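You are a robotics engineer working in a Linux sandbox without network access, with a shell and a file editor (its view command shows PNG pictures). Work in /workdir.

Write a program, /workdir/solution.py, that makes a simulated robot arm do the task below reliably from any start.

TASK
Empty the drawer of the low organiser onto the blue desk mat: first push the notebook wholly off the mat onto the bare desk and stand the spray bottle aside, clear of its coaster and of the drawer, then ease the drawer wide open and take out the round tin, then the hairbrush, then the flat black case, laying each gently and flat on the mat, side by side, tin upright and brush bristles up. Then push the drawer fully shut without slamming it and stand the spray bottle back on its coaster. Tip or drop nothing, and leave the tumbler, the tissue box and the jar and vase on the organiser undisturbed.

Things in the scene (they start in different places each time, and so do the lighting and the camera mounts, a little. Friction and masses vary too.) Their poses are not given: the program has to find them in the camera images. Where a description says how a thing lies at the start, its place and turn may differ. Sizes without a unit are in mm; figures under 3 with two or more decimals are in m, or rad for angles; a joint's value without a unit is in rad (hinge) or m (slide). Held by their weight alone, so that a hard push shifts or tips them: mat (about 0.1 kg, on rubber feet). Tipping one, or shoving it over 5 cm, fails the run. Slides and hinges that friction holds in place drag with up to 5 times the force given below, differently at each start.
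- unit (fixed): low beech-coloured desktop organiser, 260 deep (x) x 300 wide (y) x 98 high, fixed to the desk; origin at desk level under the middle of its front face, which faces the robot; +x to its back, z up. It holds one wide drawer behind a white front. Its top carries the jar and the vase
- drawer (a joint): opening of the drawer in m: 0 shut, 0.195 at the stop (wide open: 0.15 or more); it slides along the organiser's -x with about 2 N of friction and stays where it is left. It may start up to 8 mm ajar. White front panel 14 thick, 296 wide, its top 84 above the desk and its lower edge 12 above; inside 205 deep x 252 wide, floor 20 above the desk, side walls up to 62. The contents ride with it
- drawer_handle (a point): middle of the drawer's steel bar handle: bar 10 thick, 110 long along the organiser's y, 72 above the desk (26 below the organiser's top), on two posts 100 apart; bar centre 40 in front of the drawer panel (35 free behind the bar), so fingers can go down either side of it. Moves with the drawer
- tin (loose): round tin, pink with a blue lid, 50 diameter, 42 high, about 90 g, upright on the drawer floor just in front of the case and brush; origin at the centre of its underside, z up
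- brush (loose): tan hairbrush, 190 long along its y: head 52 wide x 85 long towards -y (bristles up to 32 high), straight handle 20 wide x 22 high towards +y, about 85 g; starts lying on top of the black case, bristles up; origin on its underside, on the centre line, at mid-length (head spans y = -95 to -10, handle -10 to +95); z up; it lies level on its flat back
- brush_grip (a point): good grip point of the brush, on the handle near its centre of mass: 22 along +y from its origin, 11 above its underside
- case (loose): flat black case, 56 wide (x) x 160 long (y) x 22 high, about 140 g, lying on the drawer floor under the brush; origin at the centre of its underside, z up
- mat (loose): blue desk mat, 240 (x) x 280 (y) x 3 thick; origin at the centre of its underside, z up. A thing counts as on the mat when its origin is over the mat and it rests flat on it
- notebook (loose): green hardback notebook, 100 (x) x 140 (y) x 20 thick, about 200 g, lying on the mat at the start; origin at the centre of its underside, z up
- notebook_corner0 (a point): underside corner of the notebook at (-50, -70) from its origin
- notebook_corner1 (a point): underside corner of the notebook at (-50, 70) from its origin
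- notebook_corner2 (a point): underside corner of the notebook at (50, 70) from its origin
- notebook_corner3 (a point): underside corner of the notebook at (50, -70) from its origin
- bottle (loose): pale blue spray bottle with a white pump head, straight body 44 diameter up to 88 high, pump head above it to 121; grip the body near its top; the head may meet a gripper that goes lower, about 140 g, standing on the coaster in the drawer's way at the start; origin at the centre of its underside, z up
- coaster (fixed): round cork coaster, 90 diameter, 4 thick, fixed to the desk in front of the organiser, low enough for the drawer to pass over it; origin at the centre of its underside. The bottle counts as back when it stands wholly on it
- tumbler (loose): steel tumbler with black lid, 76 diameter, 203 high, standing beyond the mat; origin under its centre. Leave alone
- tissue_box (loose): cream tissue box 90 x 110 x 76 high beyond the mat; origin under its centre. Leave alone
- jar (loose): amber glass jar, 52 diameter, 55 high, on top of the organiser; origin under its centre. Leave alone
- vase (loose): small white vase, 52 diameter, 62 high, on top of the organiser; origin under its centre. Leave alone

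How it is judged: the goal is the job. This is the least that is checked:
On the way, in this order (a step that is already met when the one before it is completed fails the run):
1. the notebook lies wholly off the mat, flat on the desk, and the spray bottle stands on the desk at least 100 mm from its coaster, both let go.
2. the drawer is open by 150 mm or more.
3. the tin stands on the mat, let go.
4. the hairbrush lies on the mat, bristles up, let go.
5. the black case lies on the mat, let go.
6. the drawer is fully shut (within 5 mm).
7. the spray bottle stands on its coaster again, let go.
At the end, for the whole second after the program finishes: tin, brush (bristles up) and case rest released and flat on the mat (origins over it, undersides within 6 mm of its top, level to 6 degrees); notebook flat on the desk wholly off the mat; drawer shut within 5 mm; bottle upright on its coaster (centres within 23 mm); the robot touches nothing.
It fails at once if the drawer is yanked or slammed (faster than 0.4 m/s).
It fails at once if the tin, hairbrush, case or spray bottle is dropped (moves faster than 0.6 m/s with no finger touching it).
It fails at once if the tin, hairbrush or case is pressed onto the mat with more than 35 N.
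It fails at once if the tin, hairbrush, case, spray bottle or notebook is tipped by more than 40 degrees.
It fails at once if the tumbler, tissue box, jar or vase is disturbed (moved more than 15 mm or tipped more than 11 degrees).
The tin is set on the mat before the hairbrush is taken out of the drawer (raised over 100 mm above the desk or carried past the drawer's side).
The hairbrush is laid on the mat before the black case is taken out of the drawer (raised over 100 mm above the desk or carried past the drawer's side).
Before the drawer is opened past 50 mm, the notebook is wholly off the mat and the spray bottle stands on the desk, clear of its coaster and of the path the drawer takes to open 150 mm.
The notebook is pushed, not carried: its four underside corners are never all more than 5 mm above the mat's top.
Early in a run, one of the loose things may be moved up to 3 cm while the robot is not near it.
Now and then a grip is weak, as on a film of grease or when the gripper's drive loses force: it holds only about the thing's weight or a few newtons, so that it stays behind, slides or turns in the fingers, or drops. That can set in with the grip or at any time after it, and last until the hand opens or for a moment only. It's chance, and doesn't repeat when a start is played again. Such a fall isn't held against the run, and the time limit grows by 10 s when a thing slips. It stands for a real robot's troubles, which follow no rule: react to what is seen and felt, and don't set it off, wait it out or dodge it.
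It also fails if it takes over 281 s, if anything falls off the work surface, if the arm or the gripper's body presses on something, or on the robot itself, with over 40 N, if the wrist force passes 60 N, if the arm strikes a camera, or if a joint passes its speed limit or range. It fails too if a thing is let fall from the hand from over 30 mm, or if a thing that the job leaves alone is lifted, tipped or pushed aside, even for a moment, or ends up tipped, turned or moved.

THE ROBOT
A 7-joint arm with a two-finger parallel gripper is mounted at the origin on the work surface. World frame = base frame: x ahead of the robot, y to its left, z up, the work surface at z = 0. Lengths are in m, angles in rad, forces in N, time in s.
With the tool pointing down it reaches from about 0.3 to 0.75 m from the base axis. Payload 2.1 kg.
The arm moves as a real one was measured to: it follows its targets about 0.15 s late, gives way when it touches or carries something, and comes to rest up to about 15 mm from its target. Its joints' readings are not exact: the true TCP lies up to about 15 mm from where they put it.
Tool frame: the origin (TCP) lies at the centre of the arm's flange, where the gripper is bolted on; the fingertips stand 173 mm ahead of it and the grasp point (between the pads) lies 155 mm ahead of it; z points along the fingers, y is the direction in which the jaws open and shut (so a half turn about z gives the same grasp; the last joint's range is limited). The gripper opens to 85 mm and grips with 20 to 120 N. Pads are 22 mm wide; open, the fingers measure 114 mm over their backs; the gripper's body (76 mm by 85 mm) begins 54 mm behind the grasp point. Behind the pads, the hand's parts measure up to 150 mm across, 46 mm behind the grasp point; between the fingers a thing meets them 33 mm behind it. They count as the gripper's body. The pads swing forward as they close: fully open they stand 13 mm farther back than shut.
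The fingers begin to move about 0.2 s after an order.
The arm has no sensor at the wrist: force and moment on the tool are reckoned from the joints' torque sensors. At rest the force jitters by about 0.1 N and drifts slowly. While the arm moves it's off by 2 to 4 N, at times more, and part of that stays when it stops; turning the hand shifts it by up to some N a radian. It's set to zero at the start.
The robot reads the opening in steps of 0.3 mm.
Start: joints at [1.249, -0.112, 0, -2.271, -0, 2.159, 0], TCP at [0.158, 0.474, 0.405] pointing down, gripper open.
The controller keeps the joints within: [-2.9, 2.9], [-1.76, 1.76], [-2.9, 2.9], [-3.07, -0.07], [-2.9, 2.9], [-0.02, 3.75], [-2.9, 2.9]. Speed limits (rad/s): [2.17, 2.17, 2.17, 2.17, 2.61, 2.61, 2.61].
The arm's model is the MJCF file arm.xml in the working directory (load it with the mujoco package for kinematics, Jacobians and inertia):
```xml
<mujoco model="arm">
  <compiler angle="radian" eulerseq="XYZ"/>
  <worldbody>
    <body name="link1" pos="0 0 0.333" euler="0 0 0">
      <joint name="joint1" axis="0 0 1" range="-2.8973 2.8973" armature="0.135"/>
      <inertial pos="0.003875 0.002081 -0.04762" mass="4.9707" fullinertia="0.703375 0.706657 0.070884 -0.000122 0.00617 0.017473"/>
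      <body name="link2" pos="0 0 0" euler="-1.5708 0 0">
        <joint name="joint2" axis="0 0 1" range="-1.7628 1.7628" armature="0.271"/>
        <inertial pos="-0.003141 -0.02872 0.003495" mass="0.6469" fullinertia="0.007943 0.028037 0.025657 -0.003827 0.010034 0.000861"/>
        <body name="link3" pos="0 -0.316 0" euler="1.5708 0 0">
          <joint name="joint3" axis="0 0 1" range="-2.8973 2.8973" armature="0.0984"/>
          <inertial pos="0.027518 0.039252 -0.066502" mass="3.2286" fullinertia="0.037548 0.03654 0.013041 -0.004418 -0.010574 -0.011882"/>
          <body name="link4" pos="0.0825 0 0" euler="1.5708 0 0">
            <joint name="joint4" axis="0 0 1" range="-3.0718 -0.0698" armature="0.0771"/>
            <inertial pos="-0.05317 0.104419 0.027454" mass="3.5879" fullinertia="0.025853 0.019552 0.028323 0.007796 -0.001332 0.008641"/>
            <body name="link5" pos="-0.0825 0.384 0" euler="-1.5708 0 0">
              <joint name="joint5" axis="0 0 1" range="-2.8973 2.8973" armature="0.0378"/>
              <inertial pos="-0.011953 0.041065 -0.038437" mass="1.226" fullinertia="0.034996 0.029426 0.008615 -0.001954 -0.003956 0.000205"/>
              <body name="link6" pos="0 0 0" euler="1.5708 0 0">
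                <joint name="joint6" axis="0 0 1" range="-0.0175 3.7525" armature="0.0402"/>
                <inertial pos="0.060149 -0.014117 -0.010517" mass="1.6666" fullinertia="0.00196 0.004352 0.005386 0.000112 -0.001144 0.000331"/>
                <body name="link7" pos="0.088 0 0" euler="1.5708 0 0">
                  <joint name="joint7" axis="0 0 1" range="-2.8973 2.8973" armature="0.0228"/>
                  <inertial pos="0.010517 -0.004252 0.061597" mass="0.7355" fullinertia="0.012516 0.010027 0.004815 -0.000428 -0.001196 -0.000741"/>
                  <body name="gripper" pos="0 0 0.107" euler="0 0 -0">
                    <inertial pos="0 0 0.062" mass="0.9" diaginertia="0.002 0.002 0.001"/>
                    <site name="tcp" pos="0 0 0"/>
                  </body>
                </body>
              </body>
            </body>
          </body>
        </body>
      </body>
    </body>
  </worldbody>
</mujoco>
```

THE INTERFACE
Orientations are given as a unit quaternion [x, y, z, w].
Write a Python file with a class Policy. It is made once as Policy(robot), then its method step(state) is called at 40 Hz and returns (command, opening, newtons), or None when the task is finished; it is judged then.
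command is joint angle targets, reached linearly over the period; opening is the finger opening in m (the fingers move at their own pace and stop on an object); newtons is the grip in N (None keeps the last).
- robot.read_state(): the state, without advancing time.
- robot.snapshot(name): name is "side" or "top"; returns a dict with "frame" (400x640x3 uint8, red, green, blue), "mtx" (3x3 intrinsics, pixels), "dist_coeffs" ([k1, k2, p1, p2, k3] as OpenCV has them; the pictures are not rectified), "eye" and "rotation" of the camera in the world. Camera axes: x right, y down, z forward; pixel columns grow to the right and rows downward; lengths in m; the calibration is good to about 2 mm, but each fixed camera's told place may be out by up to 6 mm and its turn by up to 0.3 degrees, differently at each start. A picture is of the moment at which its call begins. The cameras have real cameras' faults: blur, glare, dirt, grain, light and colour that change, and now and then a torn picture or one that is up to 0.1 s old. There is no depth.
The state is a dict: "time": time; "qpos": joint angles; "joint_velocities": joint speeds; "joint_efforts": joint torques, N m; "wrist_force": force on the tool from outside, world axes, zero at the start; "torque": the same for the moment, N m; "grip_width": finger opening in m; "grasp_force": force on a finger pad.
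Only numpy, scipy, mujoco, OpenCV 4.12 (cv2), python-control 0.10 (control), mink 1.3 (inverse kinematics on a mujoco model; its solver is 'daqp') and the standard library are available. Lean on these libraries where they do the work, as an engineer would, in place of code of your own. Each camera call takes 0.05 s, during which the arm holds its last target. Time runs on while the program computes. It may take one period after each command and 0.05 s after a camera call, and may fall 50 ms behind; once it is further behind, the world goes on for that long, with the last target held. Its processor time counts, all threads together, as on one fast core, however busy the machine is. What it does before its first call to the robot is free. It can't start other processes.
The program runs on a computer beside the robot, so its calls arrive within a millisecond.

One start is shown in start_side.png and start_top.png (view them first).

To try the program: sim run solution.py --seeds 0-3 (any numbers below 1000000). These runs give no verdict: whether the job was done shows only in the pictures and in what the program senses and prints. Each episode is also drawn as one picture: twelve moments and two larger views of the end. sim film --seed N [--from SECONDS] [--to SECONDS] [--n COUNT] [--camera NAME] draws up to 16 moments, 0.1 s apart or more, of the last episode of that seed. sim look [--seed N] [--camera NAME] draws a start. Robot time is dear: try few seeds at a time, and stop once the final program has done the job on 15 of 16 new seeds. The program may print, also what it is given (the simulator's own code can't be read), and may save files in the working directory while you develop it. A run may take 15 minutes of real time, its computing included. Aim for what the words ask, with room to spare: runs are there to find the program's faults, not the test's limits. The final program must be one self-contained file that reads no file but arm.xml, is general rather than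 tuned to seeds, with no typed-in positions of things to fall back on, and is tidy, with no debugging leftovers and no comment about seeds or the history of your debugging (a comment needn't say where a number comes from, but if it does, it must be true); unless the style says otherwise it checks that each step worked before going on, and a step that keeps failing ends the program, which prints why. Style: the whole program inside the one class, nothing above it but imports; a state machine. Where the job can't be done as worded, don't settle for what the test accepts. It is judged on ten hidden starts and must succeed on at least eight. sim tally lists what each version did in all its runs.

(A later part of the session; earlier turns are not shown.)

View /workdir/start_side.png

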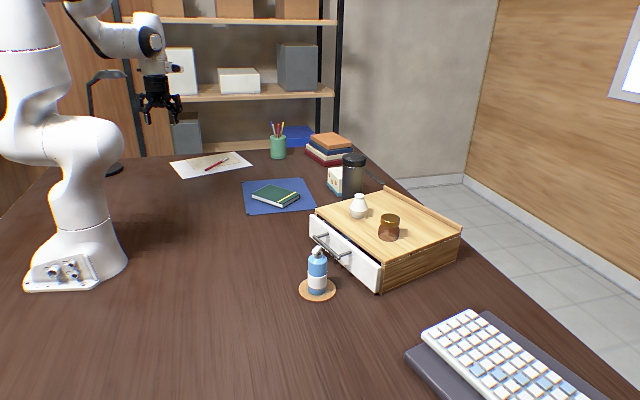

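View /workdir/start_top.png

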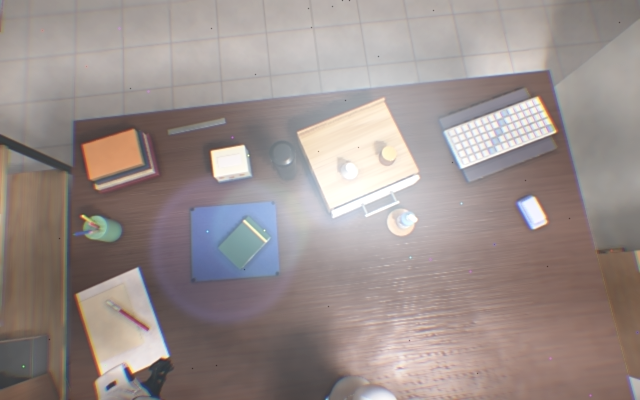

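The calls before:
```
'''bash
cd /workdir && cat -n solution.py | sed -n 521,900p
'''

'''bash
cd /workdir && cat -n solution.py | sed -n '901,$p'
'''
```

```text
   521	        """The cheapest push on any face, straight or steered: the hand's path, its opening, the notebook's path."""
   522	        bends = [(0, 0)] + [(bend, turn) for bend in (-7, -4, -2, 2, 4, 7) for turn in (0.2, 0.4, 0.7, 1.0, 1.5)]
   523	        plans = [self.trace_push(face, *bend) for face in range(4) for bend in bends]
   524	        return min(plans, key=lambda plan: self.push_cost(plan[0], plan[2]))
   525	
   526	    def trace_push(self, face, bend, most_turn):
   527	        """Push square to one face, curving by `bend` rad/m until turned by `most_turn`, up to where it is clear."""
   528	        notebook = self.poses["notebook"]
   529	        depth, breadth = self.NOTEBOOK[face % 2], self.NOTEBOOK[1 - face % 2]
   530	        opening = min(1.3 * breadth - 0.008, 0.08)
   531	        step, run_up = 0.005, 4
   532	        pushed = step * np.maximum(np.arange(-run_up, 100), 0)
   533	        turned = np.clip(bend * pushed, -most_turn, most_turn)
   534	        course = notebook[3] + face * np.pi / 2 + turned
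   535	        poses = np.tile(notebook, (len(pushed), 1))
   536	        poses[:, :3] += np.cumsum(np.diff(pushed, prepend=0)[:, None] * self.heading(course), axis=0)
   537	        poses[:, 3] += turned
   538	        behind = depth + self.HALF_PAD + step * np.maximum(run_up - np.arange(len(pushed)), 0)
   539	        hand = poses[:, :3] - behind[:, None] * self.heading(course)
   540	        hand[:, 2] = 0.011 - self.swing(opening)
   541	        clear = self.notebook_gap(self.notebook_rim(poses)) > 0.035
   542	        last = max(np.argmax(clear), run_up + 2) if clear.any() else len(clear) - 1
   543	        yaw = self.hand_yaw(course[0], hand[0], turned[last], hand[last]) + turned
   544	        poses[last, 2] = 0
   545	        return np.column_stack([hand, yaw])[:last + 1], opening, poses[:last + 1]
   546	
   547	    def push_cost(self, path, poses):
   548	        """Length and curving, plus penalties for coming near things, leaving easy reach, or ending badly."""
   549	        def room(points):
   550	            return min(self.neighbour_gap(points),
   551	                       self.unit_gap(points, (-0.022, 0.26), (-self.UNIT_SIDE, self.UNIT_SIDE)).min(),
   552	                       self.distance(points, self.poses["coaster"]).min() - 0.06,
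   553	                       self.distance(points, np.zeros(2)).min() - 0.12)
   554	
   555	        mat, hand, yaw, rims = self.poses["mat"], path[:, :3], path[:, 3], self.notebook_rim(poses)
   556	        knuckles = 0.055 * self.heading(yaw + np.pi / 2)
   557	        wrist_grip = hand + 0.06 * self.heading(yaw - np.pi / 4)  # juts out of the wrist, level with the tumbler's lid
   558	        least_room = min(room(rims), room(hand) - 0.043, room(hand + knuckles) - 0.022, room(hand - knuckles) - 0.022,
   559	                         self.distance(wrist_grip, self.poses["tumbler"]).min() - self.TUMBLER_RADIUS - 0.035)
   560	        # The mat's feet stick up at its corners; a notebook that catches one drags the mat along.
   561	        feet = np.array([self.at(mat, x, y) for x in (-0.114, 0.114) for y in (-0.134, 0.134)])
   562	        near_feet = np.maximum(0.03 - np.array([self.gap(feet, pose, self.NOTEBOOK).min() for pose in poses[6::3]]), 0)
   563	        reach = self.distance(hand, np.zeros(2))
   564	        penalties = ((20, 0.03 - least_room), (15, near_feet.max()), (1, near_feet.sum()),
   565	                     (10, 0.3 - reach.min()), (10, reach.max() - 0.73),
   566	                     (3, self.local(mat, hand)[:, 0].max() - self.MAT[0]),
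   567	                     (50, 0.035 - self.notebook_gap(rims[-1])), (2, self.clutter(rims[-1:])[0]),
   568	                     (1.5, -self.unit_gap(rims[-1], (-0.19, 0.03), (0.15, 0.33)).min()))  # under the things' way
   569	        curving = 0.04 * abs(yaw[-1] - yaw[0]) + 0.8 * np.abs(np.diff(yaw)).max()
   570	        return 0.005 * len(path) + curving + sum(weight * max(excess, 0) for weight, excess in penalties)
   571	
   572	    def turn_to_goal(self):
   573	        pose = self.poses[self.thing]
   574	        turn = self.goal(self.thing)[3] - pose[3]
   575	        return turn if self.in_drawer(pose) and abs(turn) < 2.4 else self.wrap(turn, np.pi)
   576	
   577	    def grasp_yaw(self, spot):
   578	        """Jaws across the long things; on the round ones, so that the fingers miss the drawer and its handle."""
   579	        thing, pose, unit = self.thing, self.poses[self.thing], self.poses["unit"]
   580	        goal = self.goal(thing)
   581	        if thing not in self.ROUND:
   582	            return self.hand_yaw(pose[3] + np.pi / 2, spot, self.turn_to_goal(), goal)
   583	        x, y = self.local(unit, pose)
   584	        if thing == "bottle" and (x < -0.16 or abs(y) > 0.2):
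   585	            return self.hand_yaw(self.bearing(pose, goal), spot, 0, goal)
   586	        beside_drawer = thing == "tin" and self.DRAWER_SIDE < abs(y) < 0.235
   587	        return self.hand_yaw(unit[3] + beside_drawer * np.pi / 2, spot, 0, goal)
   588	
   589	    def plan_carry(self):
   590	        """The legs of the way to the thing's place, each with the state of the grip that cuts it short."""
   591	        thing, pose, unit = self.thing, self.poses[self.thing], self.poses["unit"]
   592	        goal = self.goal(thing)
   593	        spot = self.at(goal, 0, self.THINGS[thing].along)
   594	        if thing == "bottle":
   595	            # Low, and edge-on to the pads: if it slips out, the fingers leave it standing and don't drag it over.
   596	            legs = [dict(z=self.hang + 0.026, speed=0.03),
   597	                    dict(yaw=self.hand_yaw(self.bearing(pose, goal), pose, 0, goal)), dict(xy=spot, speed=0.06)]
   598	            if self.places[thing] == "coaster":
   599	                legs.append(dict(yaw=self.hand_yaw(unit[3], goal)))
   600	            return [dict(leg, until=self.grip_is_weak) for leg in legs]
   601	        # Once it is on its way over the drawer's wall there is nowhere better to put it than its place.
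   602	        legs = [dict(z=self.hang + self.CARRY_HEIGHT, speed=0.07, until=self.grip_is_weak)]
   603	        x, y = self.local(unit, self.target)
   604	        if y < 0.24:
   605	            def cost(back):
   606	                gap = self.neighbour_gap(np.linspace(self.at(unit, x - back, 0.28), spot, 8))
   607	                return back + 10 * max(0.11 - gap, 0)
   608	
   609	            back = min(np.arange(0, 0.11, 0.02), key=cost)
   610	            legs.append(dict(xy=self.at(unit, x - back, 0.28), speed=0.13, until=self.grip_is_lost))
   611	        turn = 0 if thing in self.ROUND else self.turn_to_goal()
   612	        return legs + [dict(xy=spot, yaw=self.target[3] + turn, speed=0.08, until=self.grip_is_lost)]
   613	
   614	    def hand_yaw(self, yaw, start, turn=0.0, end=None):
   615	        """Of the yaws a half turn apart, the nearest that keeps the last joint in range from start to end."""
   616	        end = start if end is None else end
   617	        options = self.wrap(yaw) + np.pi * np.arange(-1, 2)
   618	        wrist = np.maximum(np.abs(np.arctan2(start[1], start[0]) - options),
   619	                           np.abs(np.arctan2(end[1], end[0]) - options - turn))
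   620	        return options[np.argmin(np.abs(options - self.target[3]) + 100 * np.maximum(wrist - 2.55, 0))]
   621	
   622	    # ---- Geometry
   623	
   624	    @staticmethod
   625	    def pose(point, yaw=0.0):
   626	        return np.array([*point[:3], yaw, 0.0])
   627	
   628	    @staticmethod
   629	    def heading(yaw):
   630	        return np.stack([np.cos(yaw), np.sin(yaw), np.zeros_like(yaw)], -1)
   631	
   632	    @staticmethod
   633	    def bearing(start, end):
   634	        return np.arctan2(end[1] - start[1], end[0] - start[0])
   635	
   636	    @staticmethod
   637	    def distance(points, pose):
   638	        return np.linalg.norm(points[..., :2] - pose[:2], axis=-1)
   639	
   640	    @staticmethod
   641	    def wrap(angle, period=2 * np.pi):
   642	        return (angle + period / 2) % period - period / 2
   643	
   644	    @staticmethod
   645	    def swing(opening):
   646	        """How much farther back the fingertips stand at this opening than when shut."""
   647	        return 0.013 * (opening / 0.085) ** 2.7
   648	
   649	    def at(self, pose, x, y):
   650	        """The world point at (x, y) in a pose's frame."""
   651	        return pose[:3] + x * self.heading(pose[3]) + y * self.heading(pose[3] + np.pi / 2)
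   652	
   653	    def local(self, pose, points):
   654	        """World points as (x, y) in a pose's frame."""
   655	        axes = self.heading(pose[3] + np.array([0, np.pi / 2]))[:, :2]
   656	        return (points[..., :2] - pose[:2]) @ axes.T
   657	
   658	    def gap(self, points, pose, half_sizes):
   659	        """Distance of points from a rectangle, negative inside it."""
   660	        out = np.abs(self.local(pose, points)) - half_sizes
   661	        return np.linalg.norm(np.maximum(out, 0), axis=-1) + np.minimum(out.max(-1), 0)
   662	
   663	    # ---- Moves: generators like the states; the guarded ones return True if they were stopped
   664	
   665	    def wait(self, seconds):
   666	        for _ in range(round(seconds / self.DT)):
   667	            yield
   668	
   669	    def settle(self):
   670	        for count in range(40):
   671	            yield
   672	            if count > self.LAG and np.linalg.norm(self.tip - self.target[:3]) < 0.0012:
   673	                break
   674	
   675	    def travel(self, xy, yaw, exact=False):
   676	        """Rise clear of everything and go to above a point. Unless exact, the yaw may be a half turn off."""
   677	        if self.target[2] < self.TRAVEL_HEIGHT - 0.001 and (yield from self.move(z=self.TRAVEL_HEIGHT)):
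   678	            raise self.Blocked
   679	        if (yield from self.move(xy, self.TRAVEL_HEIGHT, yaw if exact else self.hand_yaw(yaw, xy), speed=0.22)):
   680	            raise self.Blocked
   681	
   682	    def withdraw(self, bearing):
   683	        """Take the hand out of the cameras' way and look; after each failure, from somewhere else."""
   684	        others = [other for other in (self.LEFT, self.RIGHT, self.AHEAD) if other != bearing]
   685	        bearing = [bearing, *others][self.failures[self.state] % 3]
   686	        yield from self.travel(0.3 * self.heading(bearing), self.target[3])
   687	        yield from self.settle()
   688	        self.look(4)
   689	
   690	    def lower(self, z, clear):
   691	        """Go down briskly to `clear`, then slowly enough to stop at a touch."""
   692	        return (yield from self.move(z=clear)) or (yield from self.creep(self.DOWN, clear - z, speed=0.03))
   693	
   694	    def move(self, xy=None, z=None, yaw=None, speed=0.15, **guards):
   695	        goal = self.target.copy()
   696	        if xy is not None:
   697	            goal[:2] = xy[:2] * min(1, self.REACH / np.linalg.norm(xy[:2]))
   698	        if z is not None:
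   699	            goal[2] = z
   700	        if yaw is not None:
   701	            goal[3] = yaw
   702	        return (yield from self.follow(np.linspace(self.target, goal, 60), speed, **guards))
   703	
   704	    def follow(self, path, speed, limit=20.0, gives=np.zeros((1, 3)), until=None):
   705	        """Follow a row of targets with a smooth start and stop, slowing down where a joint would have to hurry.
   706	
   707	        Stops at a force of `limit` against the motion or when `until()` holds; yields to forces along `gives`.
   708	        """
   709	        base = np.arctan2(path[:, 1], path[:, 0])
   710	        shoulder_to_wrist = np.hypot(np.hypot(path[:, 0], path[:, 1]) - 0.088, path[:, 2] - 0.053)
   711	        elbow = 2 * np.arcsin(np.minimum(shoulder_to_wrist / 0.72, 0.99))
   712	        lengths = np.linalg.norm(np.diff(path[:, :3], axis=0), axis=1)
   713	        times = 1e-9 + np.linalg.norm([lengths / speed, np.diff(base) / 0.8, np.diff(path[:, 3] - base) / 0.9,
   714	                                       np.diff(elbow) / 0.7], ord=4, axis=0)
   715	        knots = np.append(0, np.cumsum(times)) / times.sum()
   716	        steps = int(max(times.sum(), 3.0 * np.sqrt(lengths.sum()), 0.1) / self.DT)
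   717	        rest, given = self.force(), np.zeros(4)
   718	        for t in np.minimum(np.arange(1, steps + self.LAG + 1) / steps, 1):
   719	            share = t ** 3 * (10 - 15 * t + 6 * t * t)
   720	            given[:3] += 0.001 * self.DT * (gives @ (self.force() - rest)) @ gives
   721	            change = np.array([np.interp(share, knots, column) for column in path.T]) + given - self.target
   722	            self.target = self.target + change
   723	            yield
   724	            load = self.forces[-1] - rest
   725	            if np.linalg.norm(load) > limit and load @ change[:3] < 0:
   726	                self.halt()
   727	                return True
   728	            if until and until():
   729	                yield from self.brake(change)
   730	                return True
   731	        return False
   732	
   733	    def brake(self, change):
   734	        """Slow down at 1 m/s^2 from a motion of `change` per period."""
   735	        for share in np.linspace(1, 0, int(np.linalg.norm(change[:3]) / self.DT ** 2) + 2):
   736	            self.target = self.target + share * change
   737	            yield
   738	
   739	    def creep(self, direction, distance, speed=0.013, force=5.0, rest=None):
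   740	        """Move slowly until the force has risen by `force` over `rest`. With no `rest`, a pad's touch stops it too."""
   741	        by_pads = rest is None
   742	        if by_pads:
   743	            yield from self.settle()
   744	            rest = self.force()
   745	        start, pressed = self.target[:3].copy(), 0
   746	        steps = max(int(distance / speed / self.DT), 1)
   747	        for count in range(1, steps + 2 * self.LAG):
   748	            self.target[:3] = start + direction * distance * min(count / steps, 1)
   749	            yield
   750	            pressed = pressed + 1 if (rest - self.forces[-1]) @ direction > force else 0
   751	            if pressed >= 2 or (by_pads and self.sensed["grasp_force"] > 0.4):
   752	                self.halt()
   753	                return True
   754	            if self.held_width is not None and self.grip_is_lost():
   755	                break
   756	        return False
   757	
   758	    def close(self, width):
   759	        """Grip something of this width; True if the hold is firm."""
   760	        self.opening = max(width - 0.008, 0)
   761	        widths = collections.deque(maxlen=6)
   762	        for count in range(60):
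   763	            yield
   764	            widths.append(self.sensed["grip_width"])
   765	            if count > 16 and np.ptp(widths) < 0.0004:
   766	                break
   767	        self.held_width = widths[-1]
   768	        return abs(self.held_width - width) < 0.005 and not self.grip_is_weak()
   769	
   770	    def release(self, opening):
   771	        self.opening, self.held_width = opening, None
   772	        for _ in range(50):
   773	            yield
   774	            if self.sensed["grip_width"] > opening - 0.002:
   775	                break
   776	        self.halt()
   777	
   778	    def grip_is_weak(self):
   779	        return self.sensed["grasp_force"] < 0.7 * self.GRIP or abs(self.sensed["grip_width"] - self.held_width) > 0.002
   780	
   781	    def grip_is_lost(self):
   782	        return self.sensed["grasp_force"] < 0.1 and self.sensed["grip_width"] < self.held_width - 0.003
   783	
   784	    # ---- The servo
   785	
   786	    def sense(self, sensed):
   787	        self.sensed = sensed
   788	        self.forces.append(np.array(sensed["wrist_force"]))
   789	        self.kinematics.qpos[:] = sensed["qpos"]
   790	        mujoco.mj_fwdPosition(self.arm, self.kinematics)
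   791	        self.axes = self.kinematics.site_xmat[0].reshape(3, 3).copy()
   792	        self.tip = self.kinematics.site_xpos[0] + self.FINGERS * self.axes[:, 2] + self.offset
   793	
   794	    def force(self):
   795	        return np.mean(self.forces, axis=0)
   796	
   797	    def start_servo(self):
   798	        self.command = np.array(self.sensed["qpos"])
   799	        self.configuration.update(self.command)
   800	        self.target = np.append(self.tip, np.arctan2(self.axes[1, 0], self.axes[0, 0]))
   801	        self.halt()
   802	
   803	    def halt(self):
   804	        """Make the place where the hand now is its target."""
   805	        self.target[:3] = self.tip
   806	        self.planned = collections.deque([self.solve_joints()] * (self.LAG + 1), self.LAG + 1)
   807	        self.integral = np.zeros(7)
   808	
   809	    def correct(self, change):
   810	        """Revise where the fingertips are taken to be, without moving them."""
   811	        self.offset = self.offset + change
   812	        self.tip = self.tip + change
   813	        self.target[:3] += change
   814	
   815	    def solve_joints(self):
   816	        down = mink.SO3.from_z_radians(self.target[3]) @ mink.SO3.from_x_radians(np.pi)
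   817	        flange = self.target[:3] - self.offset + (0, 0, self.FINGERS)
   818	        self.tool_task.set_target(mink.SE3.from_rotation_and_translation(down, flange))
   819	        for _ in range(2):
   820	            change = mink.solve_ik(self.configuration, [self.tool_task, self.posture_task], 1.0, "daqp", 1e-6)
   821	            self.configuration.integrate_inplace(change, 1.0)
   822	        return self.configuration.q
   823	
   824	    def servo(self):
   825	        """Joint targets that lead the planned ones by enough to overcome inertia, damping and friction."""
   826	        self.planned.append(self.solve_joints())
   827	        speed = (self.planned[-1] - self.planned[-2]) / self.DT
   828	        acceleration = (self.planned[-1] - 2 * self.planned[-2] + self.planned[-3]) / self.DT ** 2
   829	        error = self.planned[0] - self.sensed["qpos"]
   830	        jacobian, inertial = np.zeros((6, 7)), np.zeros(7)
   831	        mujoco.mj_jacSite(self.arm, self.kinematics, jacobian[:3], jacobian[3:], 0)
   832	        mujoco.mj_mulM(self.arm, self.kinematics, inertial, np.clip(acceleration, -4, 4))
   833	        stiffness = np.diag(self.JOINT_STIFFNESS) + (jacobian.T * self.TOOL_STIFFNESS) @ jacobian
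   834	        damping = np.diag(self.JOINT_DAMPING) + (jacobian.T * self.TOOL_DAMPING) @ jacobian
   835	        friction = 0.9 * self.JOINT_FRICTION * np.clip(speed / 0.008 + error / 0.003, -1, 1)
   836	        if np.abs(speed).max() < 0.25:
   837	            self.integral = np.clip(self.integral + 1.5 * error * self.DT, -0.01, 0.01)
   838	        self.integral *= 0.995
   839	        command = (self.planned[-1] + np.linalg.solve(stiffness, inertial + damping @ speed + friction)
   840	                   + 0.3 * np.clip(error, -0.01, 0.01) + self.integral)
   841	        most = 0.8 * self.SPEED_LIMITS * self.DT
   842	        self.command = self.command + np.clip(command - self.command, -most, most)
   843	        return self.command
   844	
   845	    # ---- Vision
   846	
   847	    def look(self, frames):
   848	        shots = [[self.robot.snapshot(name) for name in self.camera_shifts] for _ in range(frames)]
   849	        self.views = {name: self.develop(series, self.camera_shifts[name])
   850	                      for name, series in zip(self.camera_shifts, zip(*shots))}
   851	        self.sense(self.robot.read_state())
   852	
   853	    def develop(self, shots, shift):
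   854	        """Average a camera's shots and take their colour gradients, relative to the local brightness, at each blur."""
   855	        image = np.mean([shot["frame"] for shot in shots], axis=0, dtype=np.float32)
   856	        view = dict(matrix=np.array(shots[0]["mtx"]), distortion=np.array(shots[0]["dist_coeffs"]),
   857	                    eye=np.array(shots[0]["eye"]) + shift, axes=Rotation.from_quat(shots[0]["rotation"]).as_matrix(),
   858	                    image=image, gradients=[])
   859	        to_tints = np.float32([[0.25, 0.5, 0.25], [-1, 0, 1], [-0.5, 1, -0.5]])
   860	        unhidden = self.unhidden(view)[..., None]
   861	        for blur in self.BLURS:
   862	            smooth = cv2.GaussianBlur(image, (0, 0), blur)
   863	            level = cv2.GaussianBlur(smooth, (0, 0), blur + 1.5) + np.float32(0.25 * image.mean())
   864	            scale = unhidden * np.float32(0.31 * np.hypot(blur, 0.8)) / level
   865	            view["gradients"].append([cv2.transform(cv2.Sobel(smooth, -1, *order) * scale, to_tints)
   866	                                      for order in ((1, 0), (0, 1))])
   867	        return view
   868	
   869	    def unhidden(self, view):
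   870	        """A mask that is zero where the arm covers the picture."""
   871	        links, flange = self.kinematics.xpos, self.kinematics.site_xpos[0]
   872	        knuckles, across = flange + 0.095 * self.axes[:, 2], 0.05 * self.axes[:, 1]
   873	        parts = [(np.zeros(3), links[2], 0.08), (links[2], links[3], 0.075), (links[3], links[4], 0.07),
   874	                 (links[4], links[5], 0.075), (links[5], links[7], 0.065), (links[7], flange, 0.055),
   875	                 (flange, knuckles, 0.045), (knuckles - across, knuckles + across, 0.025)]
   876	        mask = np.ones(view["image"].shape[:2], np.float32)
   877	        for start, end, radius in parts:
   878	            points = np.linspace(start, end, 12) + self.offset
   879	            depths = (points - view["eye"]) @ view["axes"][:, 2]
   880	            for u, v, depth in zip(*self.project(view, points), depths):
   881	                if max(abs(u), abs(v)) < 2000:
   882	                    cv2.circle(mask, (int(u), int(v)), int(view["matrix"][0, 0] * radius / depth), 0, -1)
   883	        return mask
   884	
   885	    @staticmethod
   886	    def project(view, points):
   887	        """OpenCV's camera model, without the Jacobians that make cv2.projectPoints too slow for a search."""
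   888	        seen = (np.float32(points) - np.float32(view["eye"])) @ np.float32(view["axes"])
   889	        x, y = seen[..., 0] / seen[..., 2], seen[..., 1] / seen[..., 2]
   890	        k1, k2, p1, p2, k3 = view["distortion"].tolist()
   891	        (fx, _, cx), (_, fy, cy), _ = view["matrix"].tolist()
   892	        r = x * x + y * y
   893	        radial = 1 + r * (k1 + r * (k2 + r * k3))
   894	        return (fx * (x * radial + 2 * p1 * x * y + p2 * (r + 2 * x * x)) + cx,
   895	                fy * (y * radial + 2 * p2 * x * y + p1 * (r + 2 * y * y)) + cy)
   896	
   897	    def clutter(self, points):
   898	        """For each row of points on the desk, the share that falls on strong edges: 0 on bare desk."""
   899	        shares = []
   900	        for view in self.views.values():
```

```text
   901	            u, v = self.project(view, points)
   902	            slopes = np.concatenate([cv2.remap(g, u, v, cv2.INTER_LINEAR) for g in view["gradients"][0]], -1)
   903	            shares.append(np.clip(np.linalg.norm(slopes, axis=-1) / 0.2 - 1, 0, 1).mean(-1))
   904	        return np.mean(shares, axis=0)
   905	
   906	    def fit(self, name, centre, span, step, turn=1.0, blur=1, views=None):
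   907	        """The pose within centre +- span at which a shape best matches the pictures, and its best camera's score.
   908	
   909	        A grid of `step` and `turn` is searched on blurred pictures, then ever closer around the best on sharp ones.
   910	        """
   911	        views = views or [view for camera, view in self.views.items() if camera != self.doubted]
   912	        edges, is_round = self.shapes[name]
   913	        centre, span = np.array(centre, float), np.array(span, float)
   914	        steps = np.array([step, step, step, turn, step])
   915	
   916	        def scores(poses, some_edges, level):
   917	            return np.hstack([[self.score(view, (some_edges, is_round), part, level) for view in views]
   918	                              for part in np.array_split(poses, len(poses) // 500 + 1)])
   919	
   920	        axes = [c + np.linspace(-s, s, 2 * int(np.ceil(s / d)) + 1) for c, s, d in zip(centre, span, steps)]
   921	        poses = np.stack(np.meshgrid(*axes), -1).reshape(-1, 5)
   922	        found = scores(poses, edges[::len(edges) // 60 + 1], blur)
   923	        spread = 0.6 * steps
   924	        for keep, level in ((60, 1), (40, 1), (30, 2), (20, 2), (12, 2), (8, 2), (6, 2), (4, 2), (4, 2)):
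   925	            best = poses[np.argsort(-found.sum(0))[:keep]]
   926	            near = np.repeat(best, max(8, 120 // keep), axis=0)
   927	            near += self.rng.normal(size=near.shape) * spread
   928	            poses = np.vstack([best, np.clip(near, centre - span, centre + span)])
   929	            found = scores(poses, edges, level)
   930	            spread *= 0.68
   931	        best = np.argmax(found.sum(0))
   932	        return poses[best], found[:, best].max()
   933	
   934	    def score(self, view, shape, poses, level):
   935	        """How well the picture has edges of the right direction and tint under a shape: about 1 if it does, else 0."""
   936	        u, v, in_u, in_v, weight = self.probes(view, shape, poses)
   937	        slope_u, slope_v = (cv2.remap(g, u, v, cv2.INTER_LINEAR) for g in view["gradients"][level])
   938	        across = slope_u * in_u[..., None] + slope_v * in_v[..., None]
   939	        along = slope_u * in_v[..., None] - slope_v * in_u[..., None]
   940	        gains = np.float32([1, 1, 4])
   941	        edge, noise = np.sqrt(across ** 2 @ gains), np.sqrt(along ** 2 @ gains)
   942	        tint = np.einsum("nmi,mi->nm", across, shape[0]["tint"])
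   943	        match = (edge - noise) / (edge + noise + 0.25) + tint / (np.abs(tint) + noise + 0.25)
   944	        return (match * weight).sum(1) / (weight.sum(1) + 1e-6)
   945	
   946	    def probes(self, view, shape, poses):
   947	        """For each pose and edge point: its pixel, the inward direction in the picture, and its weight."""
   948	        edges, is_round = shape
   949	        x, y, z, yaw, slide = np.float32(poses).T[..., None]
   950	        if is_round:
   951	            yaw = np.arctan2(y - float(view["eye"][1]), x - float(view["eye"][0]))
   952	        cos, sin = np.cos(yaw), np.sin(yaw)
   953	
   954	        def turned(a, b, c):
   955	            return np.stack(np.broadcast_arrays(cos * a - sin * b, sin * a + cos * b, c), -1)
   956	
   957	        a, b, c = edges["point"].T
   958	        points = turned(a - slide * edges["slides"], b, c) + np.stack([x, y, z], -1)
   959	        facing = np.einsum("...i,...i", turned(*edges["normal"].T), np.float32(view["eye"]) - points)
   960	        u, v = self.project(view, points)
   961	        u_on, v_on = self.project(view, points + 0.002 * turned(*edges["tangent"].T))
   962	        length = np.hypot(u_on - u, v_on - v) + 1e-6
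   963	        weight = edges["weight"] * np.clip(facing / 0.15, 0, 1) * np.minimum(length / 0.5, 1)
   964	        return u, v, (v_on - v) / length, (u - u_on) / length, weight
   965	
   966	    # ---- Shapes: points along edges that run anticlockwise round a surface. Round ones turn -x to the camera.
   967	
   968	    @staticmethod
   969	    def outline(corners, tint, spacing, normal=(0, 0, 1), weight=1.0, slides=0.0):
   970	        """Edge points along a row of corners; they count for cameras on the side of `normal`."""
   971	        corners, rows = np.array(corners, float), []
   972	        for start, end in zip(corners, corners[1:]):
   973	            length = np.linalg.norm(end - start)
   974	            count = max(1, round(length / spacing))
   975	            for t in (np.arange(count) + 0.5) / count:
   976	                rows.append((start + t * (end - start), (end - start) / length, normal, tint, weight, slides))
   977	        vectors = [(name, "f4", 3) for name in ("point", "tangent", "normal", "tint")]
   978	        return np.array(rows, vectors + [("weight", "f4"), ("slides", "f4")])
   979	
   980	    @staticmethod
   981	    def rectangle(xs, ys):
   982	        """Start, end and outward normal of each side."""
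   983	        corners = [(xs[i], ys[j]) for i, j in ((0, 0), (1, 0), (1, 1), (0, 1), (0, 0))]
   984	        return zip(corners, corners[1:], ((0, -1), (1, 0), (0, 1), (-1, 0)))
   985	
   986	    def plate(self, xs, ys, z, tint, spacing, **more):
   987	        return np.concatenate([self.outline([(*a, z), (*b, z)], tint, spacing, **more)
   988	                               for a, b, _ in self.rectangle(xs, ys)])
   989	
   990	    def sides(self, xs, ys, zs, tint, spacing, **more):
   991	        low, high = zs
   992	        return np.concatenate([self.outline([(*a, high), (*a, low), (*b, low), (*b, high)], tint, spacing, (*out, 0),
   993	                                            **more) for a, b, out in self.rectangle(xs, ys)])
   994	
   995	    def block(self, xs, ys, zs, tint, spacing, weight=1.0):
   996	        """A box. A top edge has the tint where it is seen against the background, not where it meets a side."""
   997	        edges = [self.sides(xs, ys, zs, tint, 1.4 * spacing, weight=weight)]
   998	        for a, b, (x, y) in self.rectangle(xs, ys):
   999	            rim = [(*a, zs[1]), (*b, zs[1])]
  1000	            edges.append(self.outline(rim, tint, spacing, (-x, -y, 0.5), weight))
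  1001	            edges.append(self.outline(rim, self.PLAIN, 2 * spacing, (x, y, -0.4), weight))
  1002	        return np.concatenate(edges)
  1003	
  1004	    def arc(self, radius, z, tint, count, degrees=(0, 360)):
  1005	        angles = np.radians(np.linspace(*degrees, count + 1))
  1006	        corners = radius / np.cos((angles[1] - angles[0]) / 2) * self.heading(angles) + (0, 0, z)
  1007	        return self.outline(corners, tint, 1.0)
  1008	
  1009	    def flanks(self, radius, zs, tint, spacing):
  1010	        return np.concatenate([self.outline([(0, radius, zs[1]), (0, radius, zs[0])], tint, spacing),
  1011	                               self.outline([(0, -radius, zs[0]), (0, -radius, zs[1])], tint, spacing)])
  1012	
  1013	    def make_shapes(self):
  1014	        near, far = (90, 270), (-90, 90)
  1015	
  1016	        def case(tint):
  1017	            return [self.block((-0.028, 0.028), (-0.08, 0.08), (0, 0.022), tint, 0.008)]
  1018	
  1019	        def tin(lid):
  1020	            return [self.arc(0.025, 0.042, lid, 24), self.arc(0.025, 0.03, self.BLUE, 10, near),
  1021	                    self.arc(0.025, 0, self.PINK, 10, near), self.flanks(0.025, (0, 0.03), self.PINK, 0.006)]
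  1022	
  1023	        panel = self.sides((self.PANEL, 0), (-0.148, 0.148), (0.012, 0.084), self.WHITE, 0.02, slides=1)
  1024	        panel_top = [(self.PANEL, -0.148, 0.084), (0, -0.148, 0.084), (0, 0.148, 0.084), (self.PANEL, 0.148, 0.084)]
  1025	        drawer = [self.outline(panel_top, self.WHITE, 0.02, slides=1), panel[panel["normal"][:, 0] < 0.5],
  1026	                  self.plate(self.HANDLE + np.array([-0.005, 0.005]), (-0.055, 0.055), 0.072, self.BRIGHT, 0.014,
  1027	                             slides=1)]
  1028	        walls = self.sides((0, 0.26), (-0.15, 0.15), (0, 0.098), self.WOOD, 0.02, weight=0.7)
  1029	        body = [self.outline([(0, -0.15, 0.098), (0.26, -0.15, 0.098)], self.WOOD, 0.02),
  1030	                self.outline([(0.261, -0.15, 0.116), (0.261, 0.15, 0.116)], self.WOOD, 0.02),  # a lip along the back
  1031	                self.outline([(0.26, 0.15, 0.098), (0, 0.15, 0.098)], self.WOOD, 0.02),
  1032	                self.outline([(0, 0.15, 0.098), (0, -0.15, 0.098)], (0.3, -1.5, 0), 0.02),
  1033	                walls[walls["normal"][:, 1] != 0]]
  1034	        handle = self.block((-0.0095, 0.0095), (-0.01, 0.093), (0.005, 0.019), self.TAN, 0.008)
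  1035	        angular = dict(
  1036	            unit=body + drawer, drawer=drawer,
  1037	            mat=[self.plate((-0.12, 0.12), (-0.14, 0.14), self.MAT_TOP, self.BLUE, 0.018)],
  1038	            notebook=[self.block((-0.05, 0.05), (-0.07, 0.07), (0, self.NOTEBOOK_TOP), self.GREEN, 0.011)],
  1039	            brush=[handle[handle["point"][:, 1] > -0.009],
  1040	                   self.block((-0.026, 0.026), (-0.095, -0.01), (0, 0.013), self.TAN, 0.008, weight=0.6)],
  1041	            case=case((-1.5, 0, 0)), case_on_mat=case((-0.3, -2, 0)), case_on_desk=case((-0.5, 3, 0)),
  1042	            tissues=[self.block((-0.045, 0.045), (-0.055, 0.055), (0, 0.076), self.WHITE, 0.013)])
  1043	        rounded = dict(
  1044	            coaster=[self.arc(0.045, 0.004, self.WOOD, 18, far), self.arc(0.045, 0.001, self.WOOD, 18, near)],
  1045	            bottle=[self.flanks(0.022, (0, 0.088), (0.4, 1.5, 0), 0.006), self.arc(0.022, 0, self.BLUE, 8, near),
  1046	                    self.arc(0.022, 0.017, (0.3, -1.5, 0), 8, near),  # the white label's lower and upper edges
  1047	                    self.arc(0.022, 0.052, (-0.3, 1.5, 0), 8, near),
  1048	                    self.arc(0.022, 0.088, self.BLUE, 4, (-90, -35)), self.arc(0.022, 0.088, self.BLUE, 4, (35, 90))],
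  1049	            tin=tin((0.6, 1.5, 0)), tin_on_mat=tin((1.2, 0, 1)),
  1050	            tumbler=[self.arc(0.038, 0.203, (-0.5, 1.5, 0), 24), self.flanks(0.036, (0.02, 0.2), self.BLUE, 0.015)])
  1051	        return {name: (np.concatenate(parts), name in rounded) for name, parts in {**angular, **rounded}.items()}
```

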